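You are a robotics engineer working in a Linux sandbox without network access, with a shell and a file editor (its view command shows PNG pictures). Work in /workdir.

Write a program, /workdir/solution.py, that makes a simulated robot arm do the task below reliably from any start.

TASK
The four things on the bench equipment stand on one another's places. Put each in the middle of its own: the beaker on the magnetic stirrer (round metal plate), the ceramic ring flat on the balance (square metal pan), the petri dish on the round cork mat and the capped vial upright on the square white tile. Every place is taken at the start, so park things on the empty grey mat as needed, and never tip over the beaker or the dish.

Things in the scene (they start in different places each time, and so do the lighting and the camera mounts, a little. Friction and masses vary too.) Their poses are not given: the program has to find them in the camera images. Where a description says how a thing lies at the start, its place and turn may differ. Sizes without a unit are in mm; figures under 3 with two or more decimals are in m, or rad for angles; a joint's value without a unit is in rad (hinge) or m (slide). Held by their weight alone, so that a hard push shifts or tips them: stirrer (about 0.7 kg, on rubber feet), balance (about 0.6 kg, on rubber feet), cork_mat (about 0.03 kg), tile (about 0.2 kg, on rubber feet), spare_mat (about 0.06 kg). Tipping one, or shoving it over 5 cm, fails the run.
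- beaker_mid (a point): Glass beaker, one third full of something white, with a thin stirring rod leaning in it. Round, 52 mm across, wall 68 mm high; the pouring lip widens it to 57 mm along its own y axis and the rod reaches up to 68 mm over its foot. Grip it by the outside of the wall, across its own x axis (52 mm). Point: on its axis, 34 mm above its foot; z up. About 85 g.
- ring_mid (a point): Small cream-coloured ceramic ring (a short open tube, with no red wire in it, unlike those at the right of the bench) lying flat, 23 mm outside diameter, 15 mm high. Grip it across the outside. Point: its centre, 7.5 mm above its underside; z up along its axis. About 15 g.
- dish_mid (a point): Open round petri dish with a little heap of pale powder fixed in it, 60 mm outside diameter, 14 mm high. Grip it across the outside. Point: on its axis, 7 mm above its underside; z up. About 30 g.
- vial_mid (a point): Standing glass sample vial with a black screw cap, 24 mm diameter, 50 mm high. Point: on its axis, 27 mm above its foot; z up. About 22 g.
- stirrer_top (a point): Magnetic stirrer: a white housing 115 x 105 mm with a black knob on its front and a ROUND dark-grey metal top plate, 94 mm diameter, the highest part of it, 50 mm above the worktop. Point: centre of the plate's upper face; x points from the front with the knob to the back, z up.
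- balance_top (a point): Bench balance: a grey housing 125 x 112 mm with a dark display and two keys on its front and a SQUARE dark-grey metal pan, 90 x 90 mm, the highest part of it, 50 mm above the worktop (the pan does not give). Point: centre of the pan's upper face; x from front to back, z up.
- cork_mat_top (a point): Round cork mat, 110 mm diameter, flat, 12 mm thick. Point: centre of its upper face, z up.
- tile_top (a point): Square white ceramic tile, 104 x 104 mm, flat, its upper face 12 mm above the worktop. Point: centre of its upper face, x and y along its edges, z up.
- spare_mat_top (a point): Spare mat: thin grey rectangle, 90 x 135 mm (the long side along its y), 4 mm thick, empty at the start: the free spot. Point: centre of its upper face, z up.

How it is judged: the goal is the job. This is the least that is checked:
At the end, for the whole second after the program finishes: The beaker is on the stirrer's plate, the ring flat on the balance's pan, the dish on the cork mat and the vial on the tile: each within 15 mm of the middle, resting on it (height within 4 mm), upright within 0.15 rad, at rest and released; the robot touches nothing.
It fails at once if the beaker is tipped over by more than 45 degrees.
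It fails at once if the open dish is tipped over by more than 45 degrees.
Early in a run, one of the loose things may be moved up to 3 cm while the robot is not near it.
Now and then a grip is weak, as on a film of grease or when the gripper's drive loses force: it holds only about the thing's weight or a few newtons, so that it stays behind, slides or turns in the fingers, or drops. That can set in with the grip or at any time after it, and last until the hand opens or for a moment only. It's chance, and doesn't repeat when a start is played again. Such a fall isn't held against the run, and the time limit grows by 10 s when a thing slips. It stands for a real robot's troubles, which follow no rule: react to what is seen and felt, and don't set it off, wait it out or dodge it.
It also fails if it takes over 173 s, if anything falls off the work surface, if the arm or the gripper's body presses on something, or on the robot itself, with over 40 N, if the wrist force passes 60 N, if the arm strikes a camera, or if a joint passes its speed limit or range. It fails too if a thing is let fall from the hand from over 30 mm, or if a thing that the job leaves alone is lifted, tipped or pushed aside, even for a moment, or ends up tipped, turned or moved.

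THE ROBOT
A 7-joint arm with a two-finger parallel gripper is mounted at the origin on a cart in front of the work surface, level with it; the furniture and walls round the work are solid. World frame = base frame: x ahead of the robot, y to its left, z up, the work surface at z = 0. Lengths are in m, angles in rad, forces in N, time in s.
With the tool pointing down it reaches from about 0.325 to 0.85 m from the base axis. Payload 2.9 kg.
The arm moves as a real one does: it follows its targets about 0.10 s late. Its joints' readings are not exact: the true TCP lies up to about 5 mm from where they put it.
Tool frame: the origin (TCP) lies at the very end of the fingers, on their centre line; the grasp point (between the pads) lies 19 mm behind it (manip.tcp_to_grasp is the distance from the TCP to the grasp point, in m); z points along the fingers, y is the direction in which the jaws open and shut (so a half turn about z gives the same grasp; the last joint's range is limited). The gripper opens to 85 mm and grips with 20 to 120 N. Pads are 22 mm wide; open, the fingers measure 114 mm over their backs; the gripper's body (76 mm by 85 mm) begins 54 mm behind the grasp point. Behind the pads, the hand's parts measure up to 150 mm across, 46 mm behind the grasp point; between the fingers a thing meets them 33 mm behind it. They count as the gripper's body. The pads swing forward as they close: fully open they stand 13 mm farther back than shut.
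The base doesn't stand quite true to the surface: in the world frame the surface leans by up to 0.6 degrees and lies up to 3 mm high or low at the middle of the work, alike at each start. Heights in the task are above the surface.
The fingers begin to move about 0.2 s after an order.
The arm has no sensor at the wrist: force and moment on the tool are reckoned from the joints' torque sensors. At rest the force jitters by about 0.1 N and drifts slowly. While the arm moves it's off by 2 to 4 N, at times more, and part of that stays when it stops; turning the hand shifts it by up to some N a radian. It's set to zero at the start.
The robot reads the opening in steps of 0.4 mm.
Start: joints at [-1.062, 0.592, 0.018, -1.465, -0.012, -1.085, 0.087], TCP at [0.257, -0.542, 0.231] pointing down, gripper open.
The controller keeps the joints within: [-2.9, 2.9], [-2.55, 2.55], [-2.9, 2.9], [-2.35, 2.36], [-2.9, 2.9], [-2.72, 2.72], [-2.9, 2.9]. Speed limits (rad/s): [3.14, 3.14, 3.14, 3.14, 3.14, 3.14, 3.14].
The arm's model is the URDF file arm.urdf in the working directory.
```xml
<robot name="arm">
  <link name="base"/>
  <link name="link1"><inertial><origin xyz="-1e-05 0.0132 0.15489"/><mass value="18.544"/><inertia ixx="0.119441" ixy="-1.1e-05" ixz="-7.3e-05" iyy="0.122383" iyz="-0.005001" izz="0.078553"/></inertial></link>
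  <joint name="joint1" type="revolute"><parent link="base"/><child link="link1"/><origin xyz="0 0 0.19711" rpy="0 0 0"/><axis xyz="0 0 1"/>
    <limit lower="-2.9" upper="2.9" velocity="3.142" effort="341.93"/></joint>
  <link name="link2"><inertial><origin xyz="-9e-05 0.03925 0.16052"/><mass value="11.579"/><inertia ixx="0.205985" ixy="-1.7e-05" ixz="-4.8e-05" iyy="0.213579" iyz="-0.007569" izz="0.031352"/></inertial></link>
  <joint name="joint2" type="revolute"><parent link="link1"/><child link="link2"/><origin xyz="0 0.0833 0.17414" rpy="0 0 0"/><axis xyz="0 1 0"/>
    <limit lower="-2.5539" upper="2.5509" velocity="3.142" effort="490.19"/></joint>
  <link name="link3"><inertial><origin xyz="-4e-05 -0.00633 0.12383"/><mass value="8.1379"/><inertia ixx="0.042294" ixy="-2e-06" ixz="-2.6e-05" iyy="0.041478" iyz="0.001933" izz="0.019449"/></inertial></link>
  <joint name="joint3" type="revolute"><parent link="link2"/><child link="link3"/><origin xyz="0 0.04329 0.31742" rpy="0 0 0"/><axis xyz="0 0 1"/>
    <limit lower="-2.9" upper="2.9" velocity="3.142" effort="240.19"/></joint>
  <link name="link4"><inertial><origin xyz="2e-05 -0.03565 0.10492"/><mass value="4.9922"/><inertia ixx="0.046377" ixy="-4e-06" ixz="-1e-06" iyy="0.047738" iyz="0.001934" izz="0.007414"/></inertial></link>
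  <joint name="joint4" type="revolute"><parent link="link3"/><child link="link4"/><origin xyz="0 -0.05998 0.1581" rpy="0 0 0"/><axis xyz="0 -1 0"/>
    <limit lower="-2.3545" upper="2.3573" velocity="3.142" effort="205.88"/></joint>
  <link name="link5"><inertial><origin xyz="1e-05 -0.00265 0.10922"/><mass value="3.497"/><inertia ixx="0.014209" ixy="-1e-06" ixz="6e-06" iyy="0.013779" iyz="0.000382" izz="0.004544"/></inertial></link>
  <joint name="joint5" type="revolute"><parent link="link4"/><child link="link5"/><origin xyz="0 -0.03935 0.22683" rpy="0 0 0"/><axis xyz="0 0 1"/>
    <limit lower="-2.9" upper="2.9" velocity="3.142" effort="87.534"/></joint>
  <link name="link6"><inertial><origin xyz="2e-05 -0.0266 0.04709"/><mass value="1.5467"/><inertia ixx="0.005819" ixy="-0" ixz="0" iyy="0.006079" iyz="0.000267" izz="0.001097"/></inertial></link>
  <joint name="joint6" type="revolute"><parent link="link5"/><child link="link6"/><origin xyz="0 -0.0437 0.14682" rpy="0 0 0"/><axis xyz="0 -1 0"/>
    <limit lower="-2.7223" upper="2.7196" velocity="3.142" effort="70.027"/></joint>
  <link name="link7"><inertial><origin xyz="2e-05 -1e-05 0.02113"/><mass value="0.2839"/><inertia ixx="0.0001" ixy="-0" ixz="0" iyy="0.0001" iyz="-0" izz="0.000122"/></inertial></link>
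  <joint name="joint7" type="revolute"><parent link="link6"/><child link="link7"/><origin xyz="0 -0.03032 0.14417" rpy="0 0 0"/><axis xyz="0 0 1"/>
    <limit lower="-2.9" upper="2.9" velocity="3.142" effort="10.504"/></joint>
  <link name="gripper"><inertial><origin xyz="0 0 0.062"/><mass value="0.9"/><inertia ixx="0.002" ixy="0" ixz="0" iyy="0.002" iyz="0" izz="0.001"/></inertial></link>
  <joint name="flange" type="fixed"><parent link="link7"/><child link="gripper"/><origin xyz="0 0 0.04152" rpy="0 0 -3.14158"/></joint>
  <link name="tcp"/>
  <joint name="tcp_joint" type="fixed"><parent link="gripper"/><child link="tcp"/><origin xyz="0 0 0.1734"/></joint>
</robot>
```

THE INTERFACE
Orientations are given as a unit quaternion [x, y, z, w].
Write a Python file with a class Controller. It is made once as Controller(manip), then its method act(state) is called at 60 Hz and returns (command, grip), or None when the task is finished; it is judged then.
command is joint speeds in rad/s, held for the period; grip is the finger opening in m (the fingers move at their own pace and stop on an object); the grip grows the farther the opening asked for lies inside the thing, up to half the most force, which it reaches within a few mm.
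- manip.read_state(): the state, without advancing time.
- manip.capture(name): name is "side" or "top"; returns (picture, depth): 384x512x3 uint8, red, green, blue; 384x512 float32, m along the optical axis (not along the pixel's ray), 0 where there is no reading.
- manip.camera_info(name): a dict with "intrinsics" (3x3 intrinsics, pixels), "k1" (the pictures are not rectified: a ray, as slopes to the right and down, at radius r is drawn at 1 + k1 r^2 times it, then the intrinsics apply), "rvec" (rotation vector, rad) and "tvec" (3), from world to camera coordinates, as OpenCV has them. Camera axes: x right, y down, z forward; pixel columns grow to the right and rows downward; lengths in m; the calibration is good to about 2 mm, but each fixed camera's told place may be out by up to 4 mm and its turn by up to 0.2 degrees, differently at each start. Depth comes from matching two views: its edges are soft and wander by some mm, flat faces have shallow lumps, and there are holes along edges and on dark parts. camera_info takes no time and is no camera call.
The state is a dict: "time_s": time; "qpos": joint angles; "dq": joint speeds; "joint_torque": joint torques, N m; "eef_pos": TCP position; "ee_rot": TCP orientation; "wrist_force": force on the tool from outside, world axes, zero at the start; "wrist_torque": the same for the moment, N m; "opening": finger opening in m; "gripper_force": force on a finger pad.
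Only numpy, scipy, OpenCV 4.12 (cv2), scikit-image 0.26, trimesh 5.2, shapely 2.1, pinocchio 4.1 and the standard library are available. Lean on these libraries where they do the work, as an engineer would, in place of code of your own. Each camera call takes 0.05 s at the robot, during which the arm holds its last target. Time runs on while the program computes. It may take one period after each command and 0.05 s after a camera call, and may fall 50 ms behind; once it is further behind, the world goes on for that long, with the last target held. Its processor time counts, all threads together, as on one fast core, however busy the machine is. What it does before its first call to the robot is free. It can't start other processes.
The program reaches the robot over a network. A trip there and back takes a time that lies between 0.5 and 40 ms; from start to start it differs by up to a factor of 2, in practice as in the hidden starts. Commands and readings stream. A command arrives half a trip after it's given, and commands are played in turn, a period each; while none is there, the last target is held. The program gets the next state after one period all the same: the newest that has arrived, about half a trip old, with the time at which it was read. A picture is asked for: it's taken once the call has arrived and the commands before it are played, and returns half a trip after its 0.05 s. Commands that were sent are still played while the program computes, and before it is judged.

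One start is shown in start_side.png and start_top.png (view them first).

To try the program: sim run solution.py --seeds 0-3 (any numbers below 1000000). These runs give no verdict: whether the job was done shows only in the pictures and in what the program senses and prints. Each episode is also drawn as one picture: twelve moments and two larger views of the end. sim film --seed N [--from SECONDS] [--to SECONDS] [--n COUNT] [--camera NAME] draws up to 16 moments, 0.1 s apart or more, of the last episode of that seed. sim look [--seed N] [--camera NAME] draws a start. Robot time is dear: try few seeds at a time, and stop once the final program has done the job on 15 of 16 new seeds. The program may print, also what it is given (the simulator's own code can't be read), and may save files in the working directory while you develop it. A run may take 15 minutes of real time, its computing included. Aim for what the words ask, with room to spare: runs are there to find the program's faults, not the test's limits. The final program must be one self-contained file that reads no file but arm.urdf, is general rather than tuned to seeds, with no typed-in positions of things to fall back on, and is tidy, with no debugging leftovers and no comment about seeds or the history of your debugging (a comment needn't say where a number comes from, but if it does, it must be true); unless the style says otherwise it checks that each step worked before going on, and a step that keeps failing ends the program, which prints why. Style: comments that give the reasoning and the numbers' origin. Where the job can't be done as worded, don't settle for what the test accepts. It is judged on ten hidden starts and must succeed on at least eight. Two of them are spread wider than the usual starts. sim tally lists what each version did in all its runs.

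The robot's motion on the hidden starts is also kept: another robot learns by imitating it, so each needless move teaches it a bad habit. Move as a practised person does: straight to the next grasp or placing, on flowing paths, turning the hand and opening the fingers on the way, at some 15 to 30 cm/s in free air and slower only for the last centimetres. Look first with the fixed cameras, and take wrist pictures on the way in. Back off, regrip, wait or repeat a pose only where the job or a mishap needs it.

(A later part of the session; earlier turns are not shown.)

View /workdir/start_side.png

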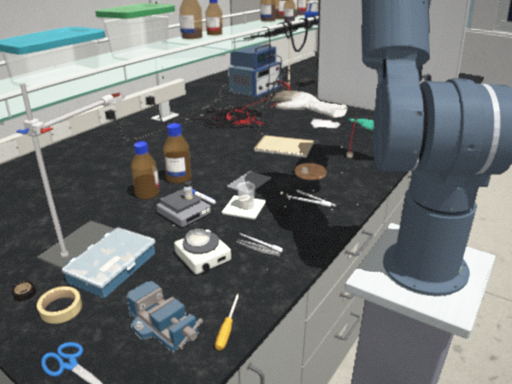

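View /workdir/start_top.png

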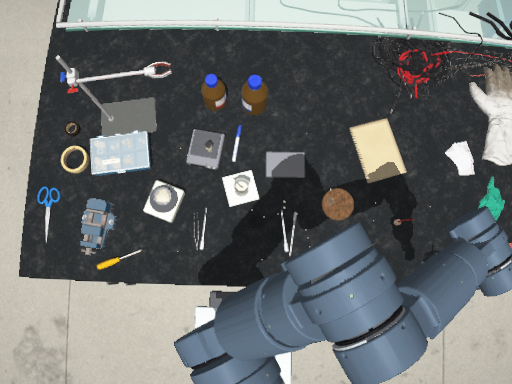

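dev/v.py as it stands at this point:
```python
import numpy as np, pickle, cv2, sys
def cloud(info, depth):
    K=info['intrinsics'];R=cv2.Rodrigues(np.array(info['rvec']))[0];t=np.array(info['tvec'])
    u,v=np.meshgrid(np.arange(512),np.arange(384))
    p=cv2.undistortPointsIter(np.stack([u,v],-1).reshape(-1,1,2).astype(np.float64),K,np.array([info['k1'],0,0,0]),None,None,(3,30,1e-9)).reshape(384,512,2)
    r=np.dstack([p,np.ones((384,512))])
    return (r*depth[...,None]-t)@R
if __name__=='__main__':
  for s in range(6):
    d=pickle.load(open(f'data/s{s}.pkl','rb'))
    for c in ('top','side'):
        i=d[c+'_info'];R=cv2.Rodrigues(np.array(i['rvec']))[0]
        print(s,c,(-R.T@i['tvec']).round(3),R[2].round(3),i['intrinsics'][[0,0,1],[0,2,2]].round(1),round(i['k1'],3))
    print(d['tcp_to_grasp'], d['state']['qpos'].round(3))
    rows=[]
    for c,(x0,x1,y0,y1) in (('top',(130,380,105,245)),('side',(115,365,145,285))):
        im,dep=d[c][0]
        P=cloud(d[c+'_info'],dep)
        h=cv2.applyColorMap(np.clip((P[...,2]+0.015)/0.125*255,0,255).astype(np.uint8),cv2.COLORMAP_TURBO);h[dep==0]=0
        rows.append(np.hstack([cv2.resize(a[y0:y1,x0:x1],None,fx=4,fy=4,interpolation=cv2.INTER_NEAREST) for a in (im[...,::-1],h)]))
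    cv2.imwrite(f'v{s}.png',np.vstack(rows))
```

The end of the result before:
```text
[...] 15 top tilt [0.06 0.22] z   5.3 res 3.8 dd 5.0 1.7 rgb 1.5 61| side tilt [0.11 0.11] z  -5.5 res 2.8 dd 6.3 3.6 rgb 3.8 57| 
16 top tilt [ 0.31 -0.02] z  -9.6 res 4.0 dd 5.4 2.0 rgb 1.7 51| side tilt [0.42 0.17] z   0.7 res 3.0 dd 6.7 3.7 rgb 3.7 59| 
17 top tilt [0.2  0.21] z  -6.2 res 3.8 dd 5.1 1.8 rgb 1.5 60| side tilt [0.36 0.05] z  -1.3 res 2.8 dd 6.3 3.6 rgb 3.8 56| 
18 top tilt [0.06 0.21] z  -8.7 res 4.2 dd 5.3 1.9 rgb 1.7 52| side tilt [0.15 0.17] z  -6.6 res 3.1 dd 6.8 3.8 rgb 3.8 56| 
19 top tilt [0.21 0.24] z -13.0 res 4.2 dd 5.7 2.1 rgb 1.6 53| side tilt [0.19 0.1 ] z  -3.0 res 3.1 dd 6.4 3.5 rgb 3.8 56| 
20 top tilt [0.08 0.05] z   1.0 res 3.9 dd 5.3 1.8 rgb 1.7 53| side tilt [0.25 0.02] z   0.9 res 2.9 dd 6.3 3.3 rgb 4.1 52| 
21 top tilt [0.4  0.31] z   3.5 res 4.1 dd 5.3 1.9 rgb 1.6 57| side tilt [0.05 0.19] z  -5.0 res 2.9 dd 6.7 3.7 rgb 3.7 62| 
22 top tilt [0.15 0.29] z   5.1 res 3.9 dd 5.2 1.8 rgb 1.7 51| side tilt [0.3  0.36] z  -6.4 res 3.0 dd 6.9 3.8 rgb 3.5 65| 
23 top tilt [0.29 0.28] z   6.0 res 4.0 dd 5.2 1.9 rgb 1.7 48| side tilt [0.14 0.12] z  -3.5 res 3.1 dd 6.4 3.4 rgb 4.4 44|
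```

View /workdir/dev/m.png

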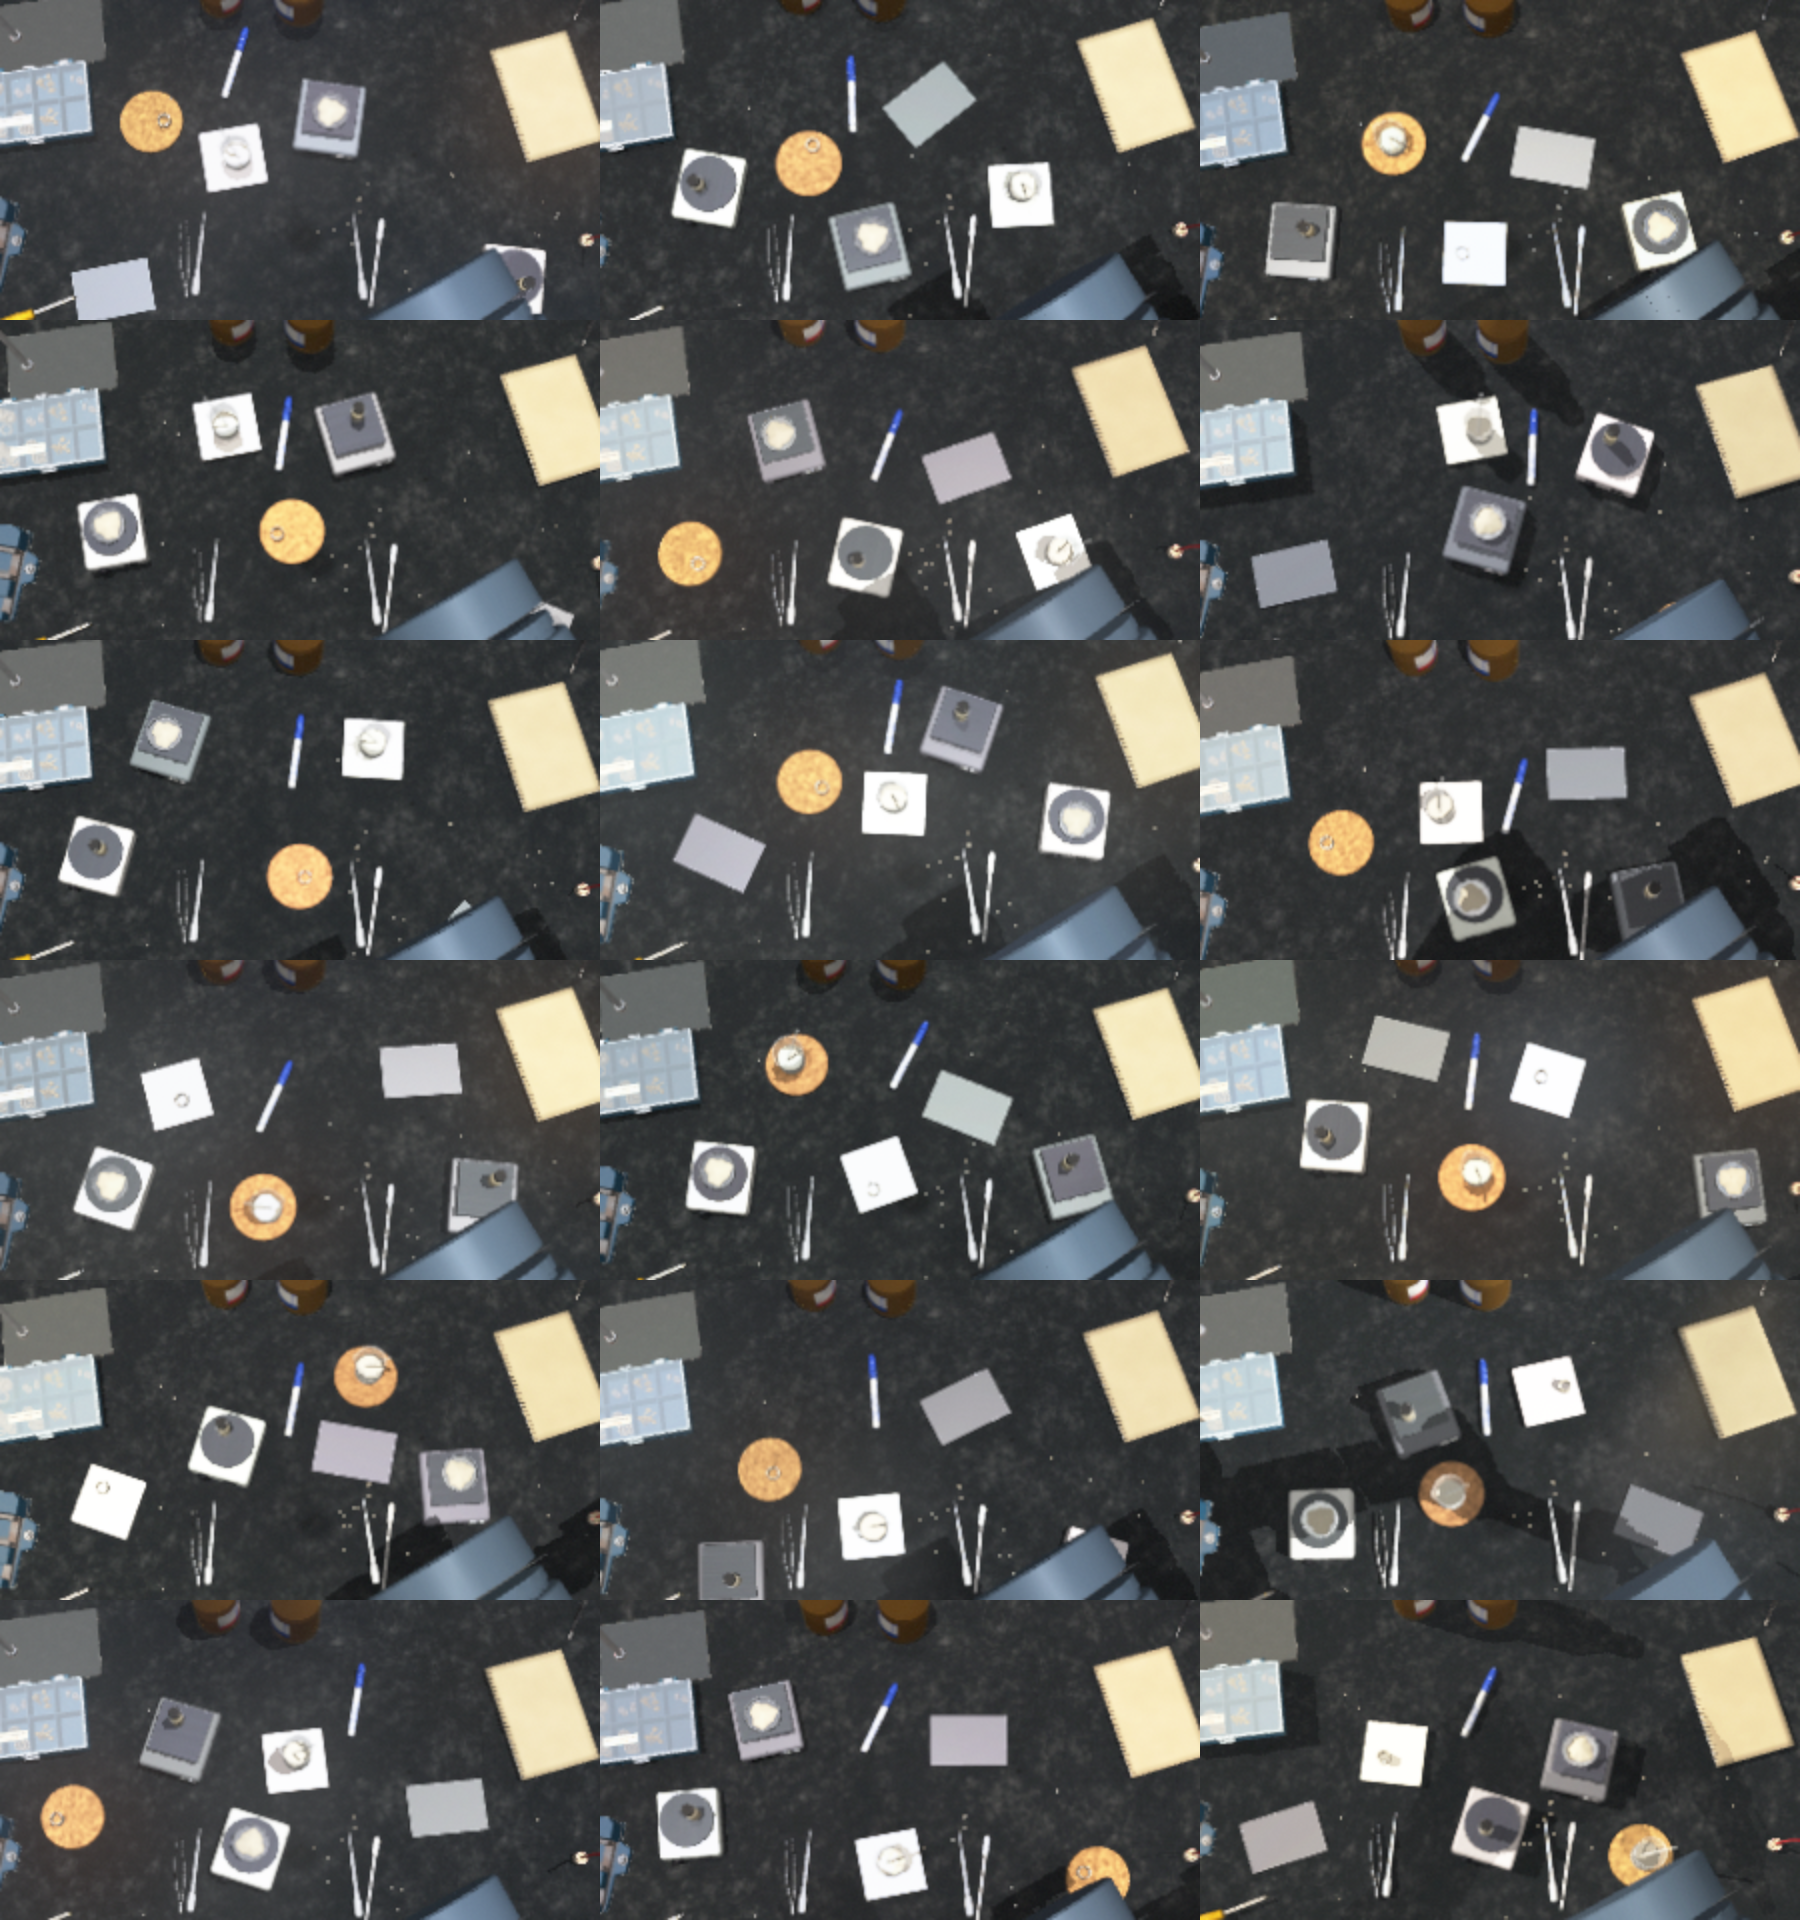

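```bash
cd /workdir/dev; cat > n2.py <<'E'
from v import *
rows=[]
for s in range(6,24):
    d=pickle.load(open(f'data/s{s}.pkl','rb'))
    rows.append(cv2.resize(d['side'][0][0][140:300,110:410,::-1],None,fx=2,fy=2))
cv2.imwrite('m.png',np.vstack([np.hstack(rows[i:i+3]) for i in range(0,18,3)]))
rows=[]
for s,(x,y) in ((0,(175,225)),(5,(175,215)),(4,(180,225)),(3,(160,150)),(2,(235,170)),(0,(155,175)),(1,(155,210)),(1,(220,175)),(4,(235,190)),(5,(165,185)),(3,(180,225)),(3,(205,175))):
    d=pickle.load(open(f'data/s{s}.pkl','rb'))
    im=np.mean([a[0] for a in d['side']],0).astype(np.uint8)
    rows.append(cv2.resize(im[y:y+62,x:x+56,::-1],None,fx=8,fy=8,interpolation=cv2.INTER_CUBIC))
cv2.imwrite('m2.png',np.vstack([np.hstack(rows[i:i+4]) for i in range(0,12,4)]))
E
python3 n2.py
```

View /workdir/dev/m.png

View /workdir/dev/m2.png

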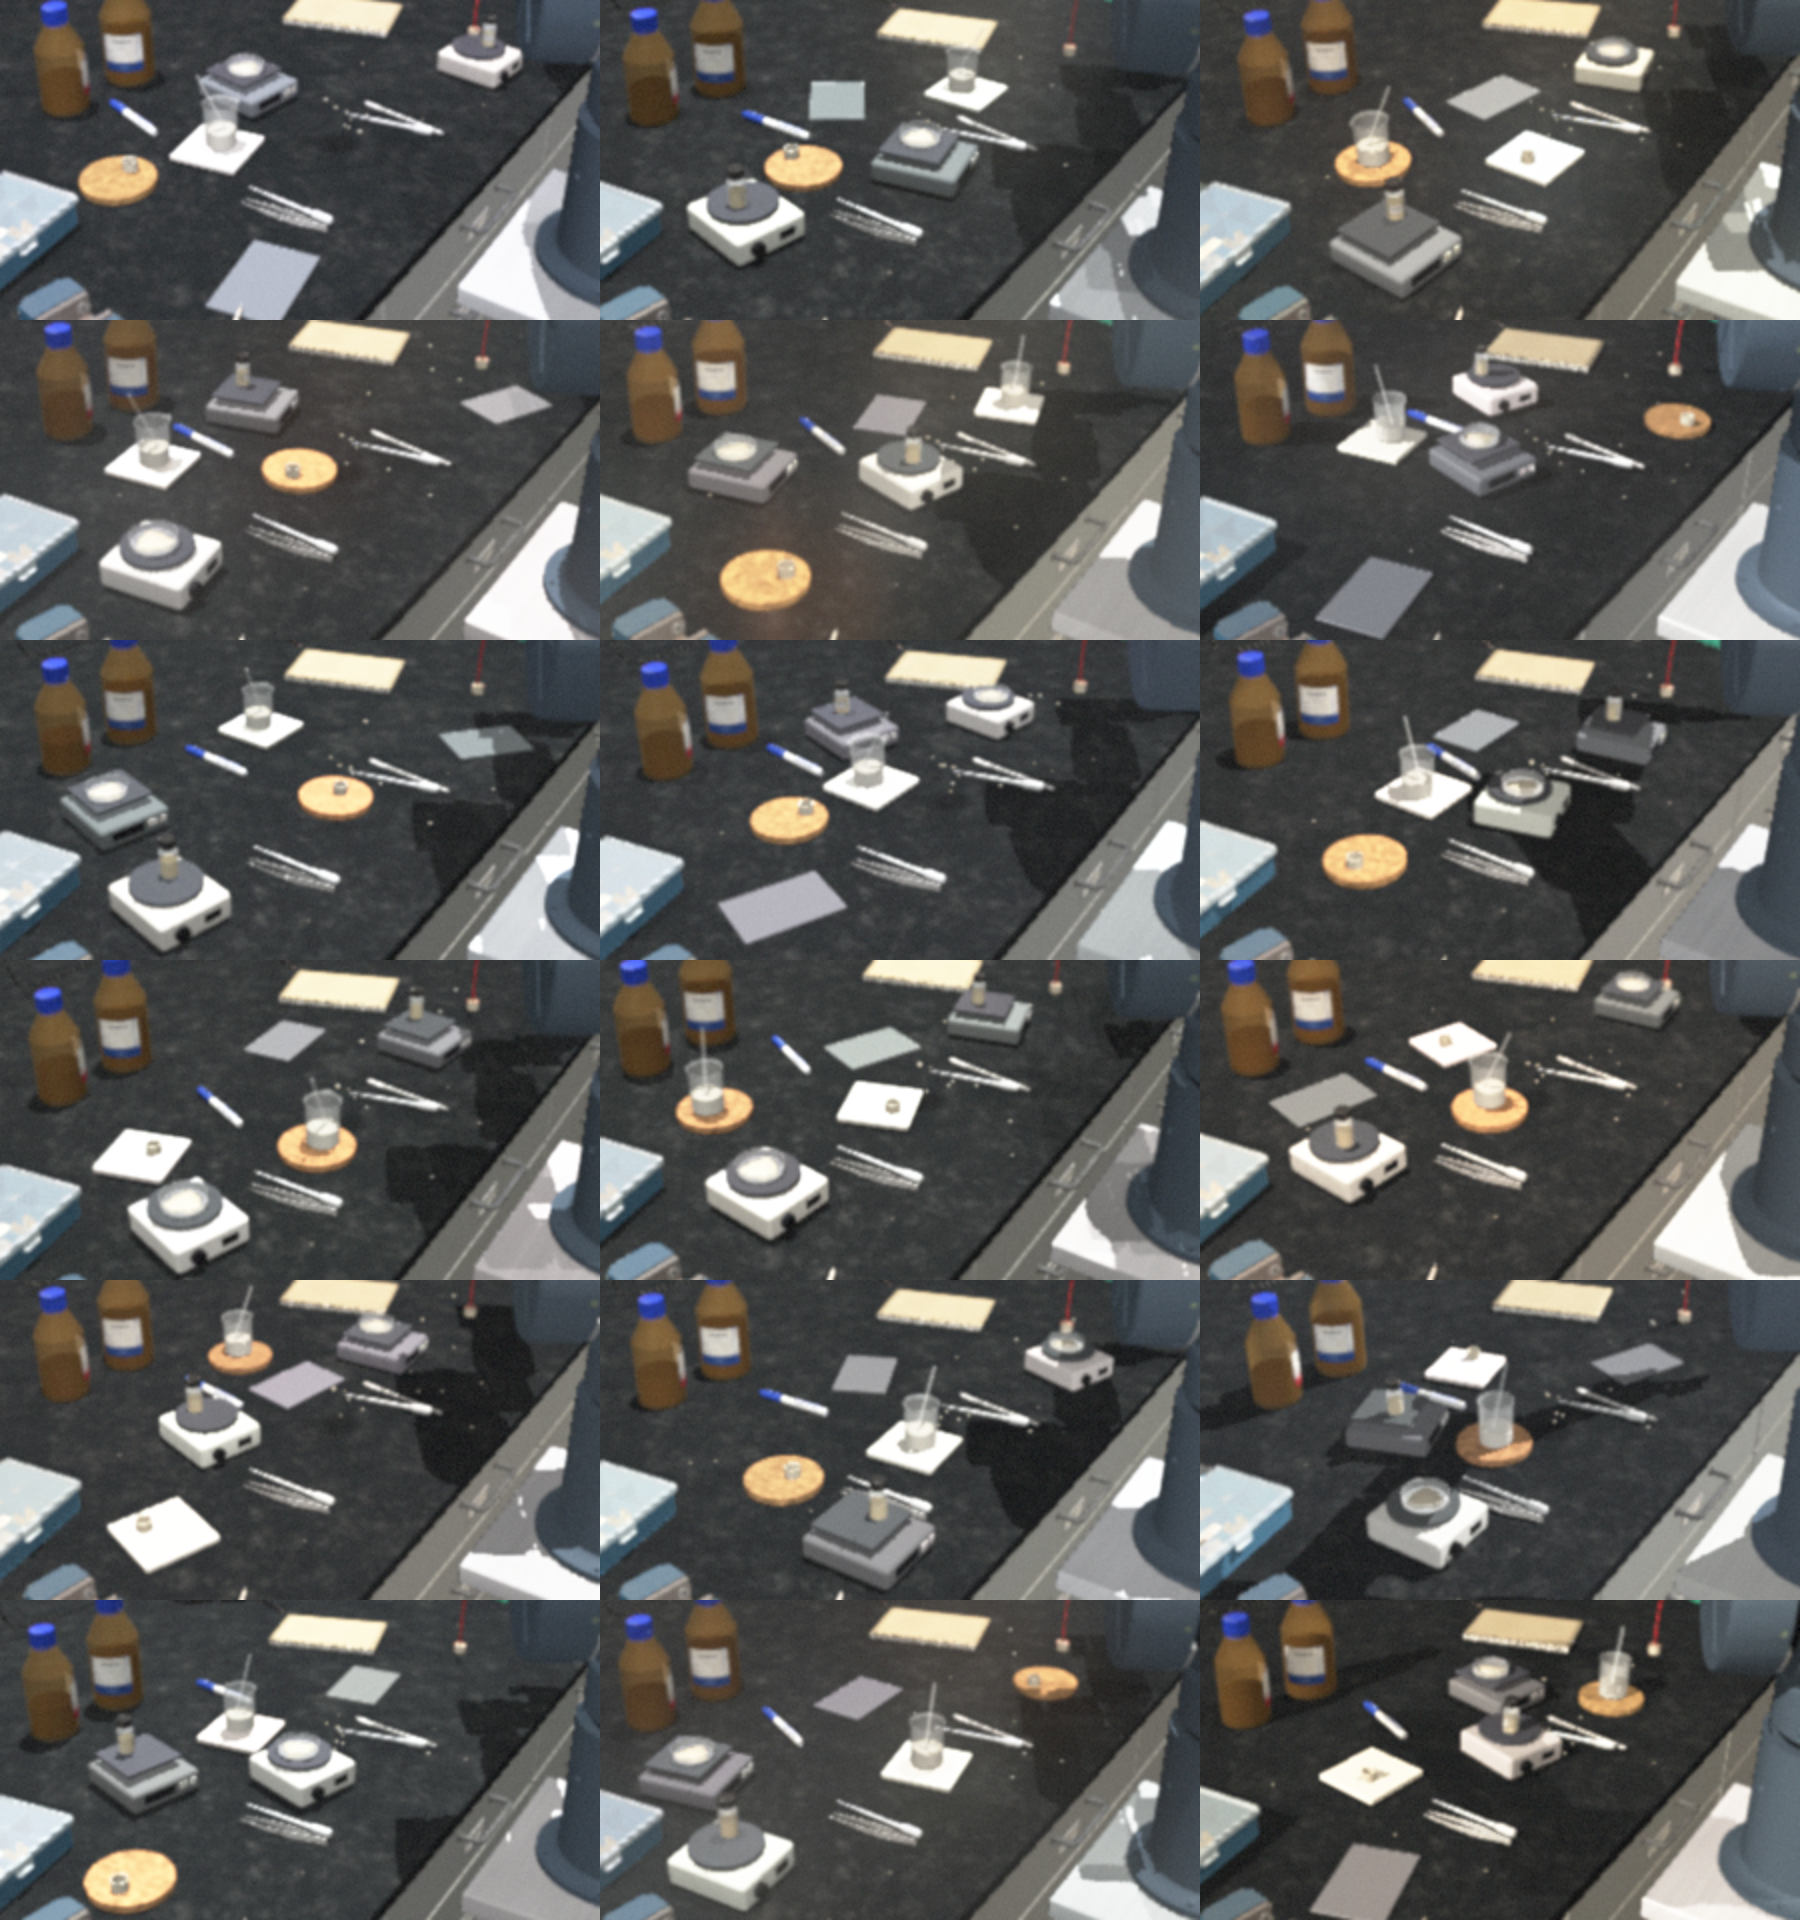

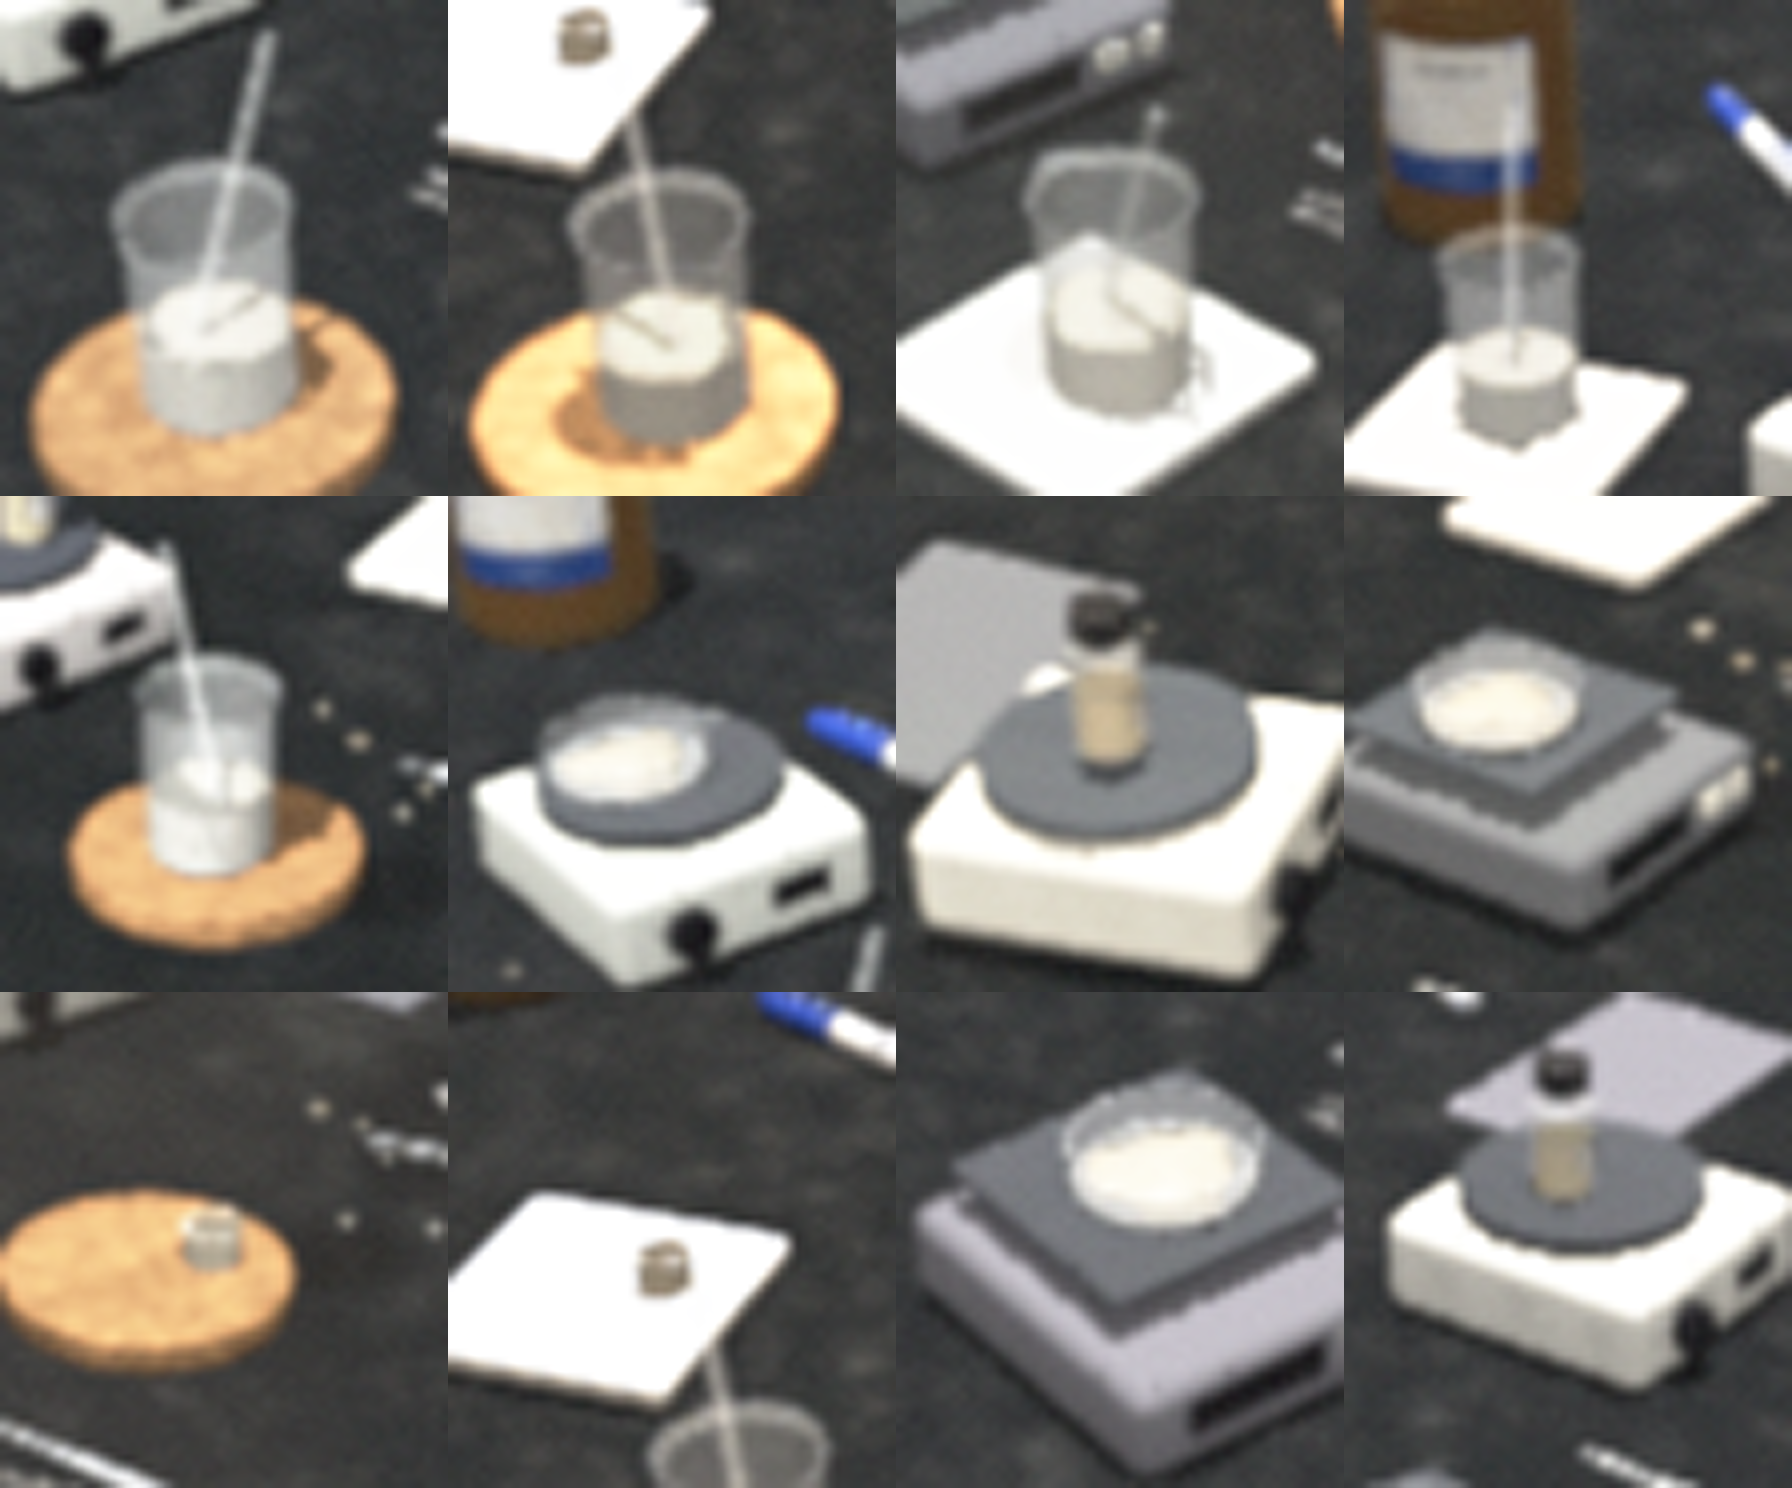

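```bash
cd /workdir/dev; cat > p.py <<'E'
import numpy as np, cv2, pickle, time
from scipy.optimize import linear_sum_assignment
from scipy import ndimage
cv2.setNumThreads(1)
class Camera:
    def __init__(s, info):
        s.K=np.array(info['intrinsics'],float); s.k1=float(info['k1'])
        s.R=cv2.Rodrigues(np.array(info['rvec'],float))[0]
        s.c=-s.R.T@np.array(info['tvec'],float)
        px=np.stack(np.meshgrid(np.arange(512.),np.arange(384.)),-1)
        d=(px-s.K[:2,2])/np.diag(s.K)[:2]; p=d.copy()
        for _ in range(6): p=d/(1+s.k1*(p*p).sum(-1,keepdims=True))
        s.rays=(np.dstack([p,np.ones((384,512))])@s.R).astype(np.float32)
    def project(s,P):
        q=(P-s.c)@s.R.T; p=q[...,:2]/q[...,2:]
        return p*(1+s.k1*(p*p).sum(-1,keepdims=True))*np.diag(s.K)[:2]+s.K[:2,2]
def sample(im,uv):
    sh=uv.shape[:-1]; m=uv.reshape(-1,sh[-1],2).astype(np.float32)
    return cv2.remap(im,m,None,cv2.INTER_LINEAR,borderMode=cv2.BORDER_REPLICATE).reshape(sh+im.shape[2:])
class View:
    def __init__(s,cam,rgb,depth):
        s.cam=cam; s.rgb=rgb.astype(np.float32)
        P=cam.c+cam.rays[::4,::4]*depth[::4,::4,None]
        m=(depth[::4,::4]>0)&(P[...,0]>.3)&(P[...,0]<.9)&(abs(P[...,1])<.5)&(abs(P[...,2])<.03)
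        z=P[m][:,2]; A=cam.rays[::4,::4][m]; y=-cam.c[2]/(z-cam.c[2]); w=abs(z-np.median(z))<.008
        for _ in range(2):
            co=np.linalg.lstsq(A[w],y[w],rcond=None)[0]; w=abs(A@co-y)<.005
        s.depth=depth*(cam.rays@co.astype(np.float32))
        s.h=np.where(depth>0,cam.c[2]+cam.rays[...,2]*s.depth,np.nan).astype(np.float32)
        s.grey=s.rgb.mean(-1)
        s.bench=np.median(s.grey[::4,::4][m])
        L=cv2.GaussianBlur(np.sqrt(s.rgb),(0,0),.6)
        s.g=np.dstack([cv2.Sobel(L.mean(-1),-1,1,0,ksize=1),cv2.Sobel(L.mean(-1),-1,0,1,ksize=1)])/2
def load(i):
    d=pickle.load(open(f'/workdir/dev/data/s{i}.pkl','rb'))
    return [View(Camera(d[c+'_info']),*d[c][0]) for c in ('top','side')]
G=.004
X,Y=np.meshgrid(np.arange(.2,.9,G),np.arange(-.6,.6,G),indexing='ij')
def ortho(v,im,z): return sample(im,v.cam.project(np.dstack([X,Y,np.full(X.shape,z)])))
if __name__=='__main__':
    rows=[]
    for i in (6,11,14,19,20,23):
        vs=load(i); r=[]
        for v in vs:
            r.append(ortho(v,v.rgb,.008)[::-1,::-1,::-1].astype(np.uint8))
            h=ortho(v,v.h,.05)
            r.append(cv2.applyColorMap(np.clip(np.nan_to_num(h)/.1*255,0,255).astype(np.uint8),cv2.COLORMAP_TURBO)[::-1,::-1])
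        rows.append(np.hstack(r))
    cv2.imwrite('m.png',cv2.resize(np.vstack(rows),None,fx=1.6,fy=1.6))
E
python3 p.py
```

View /workdir/dev/m.png

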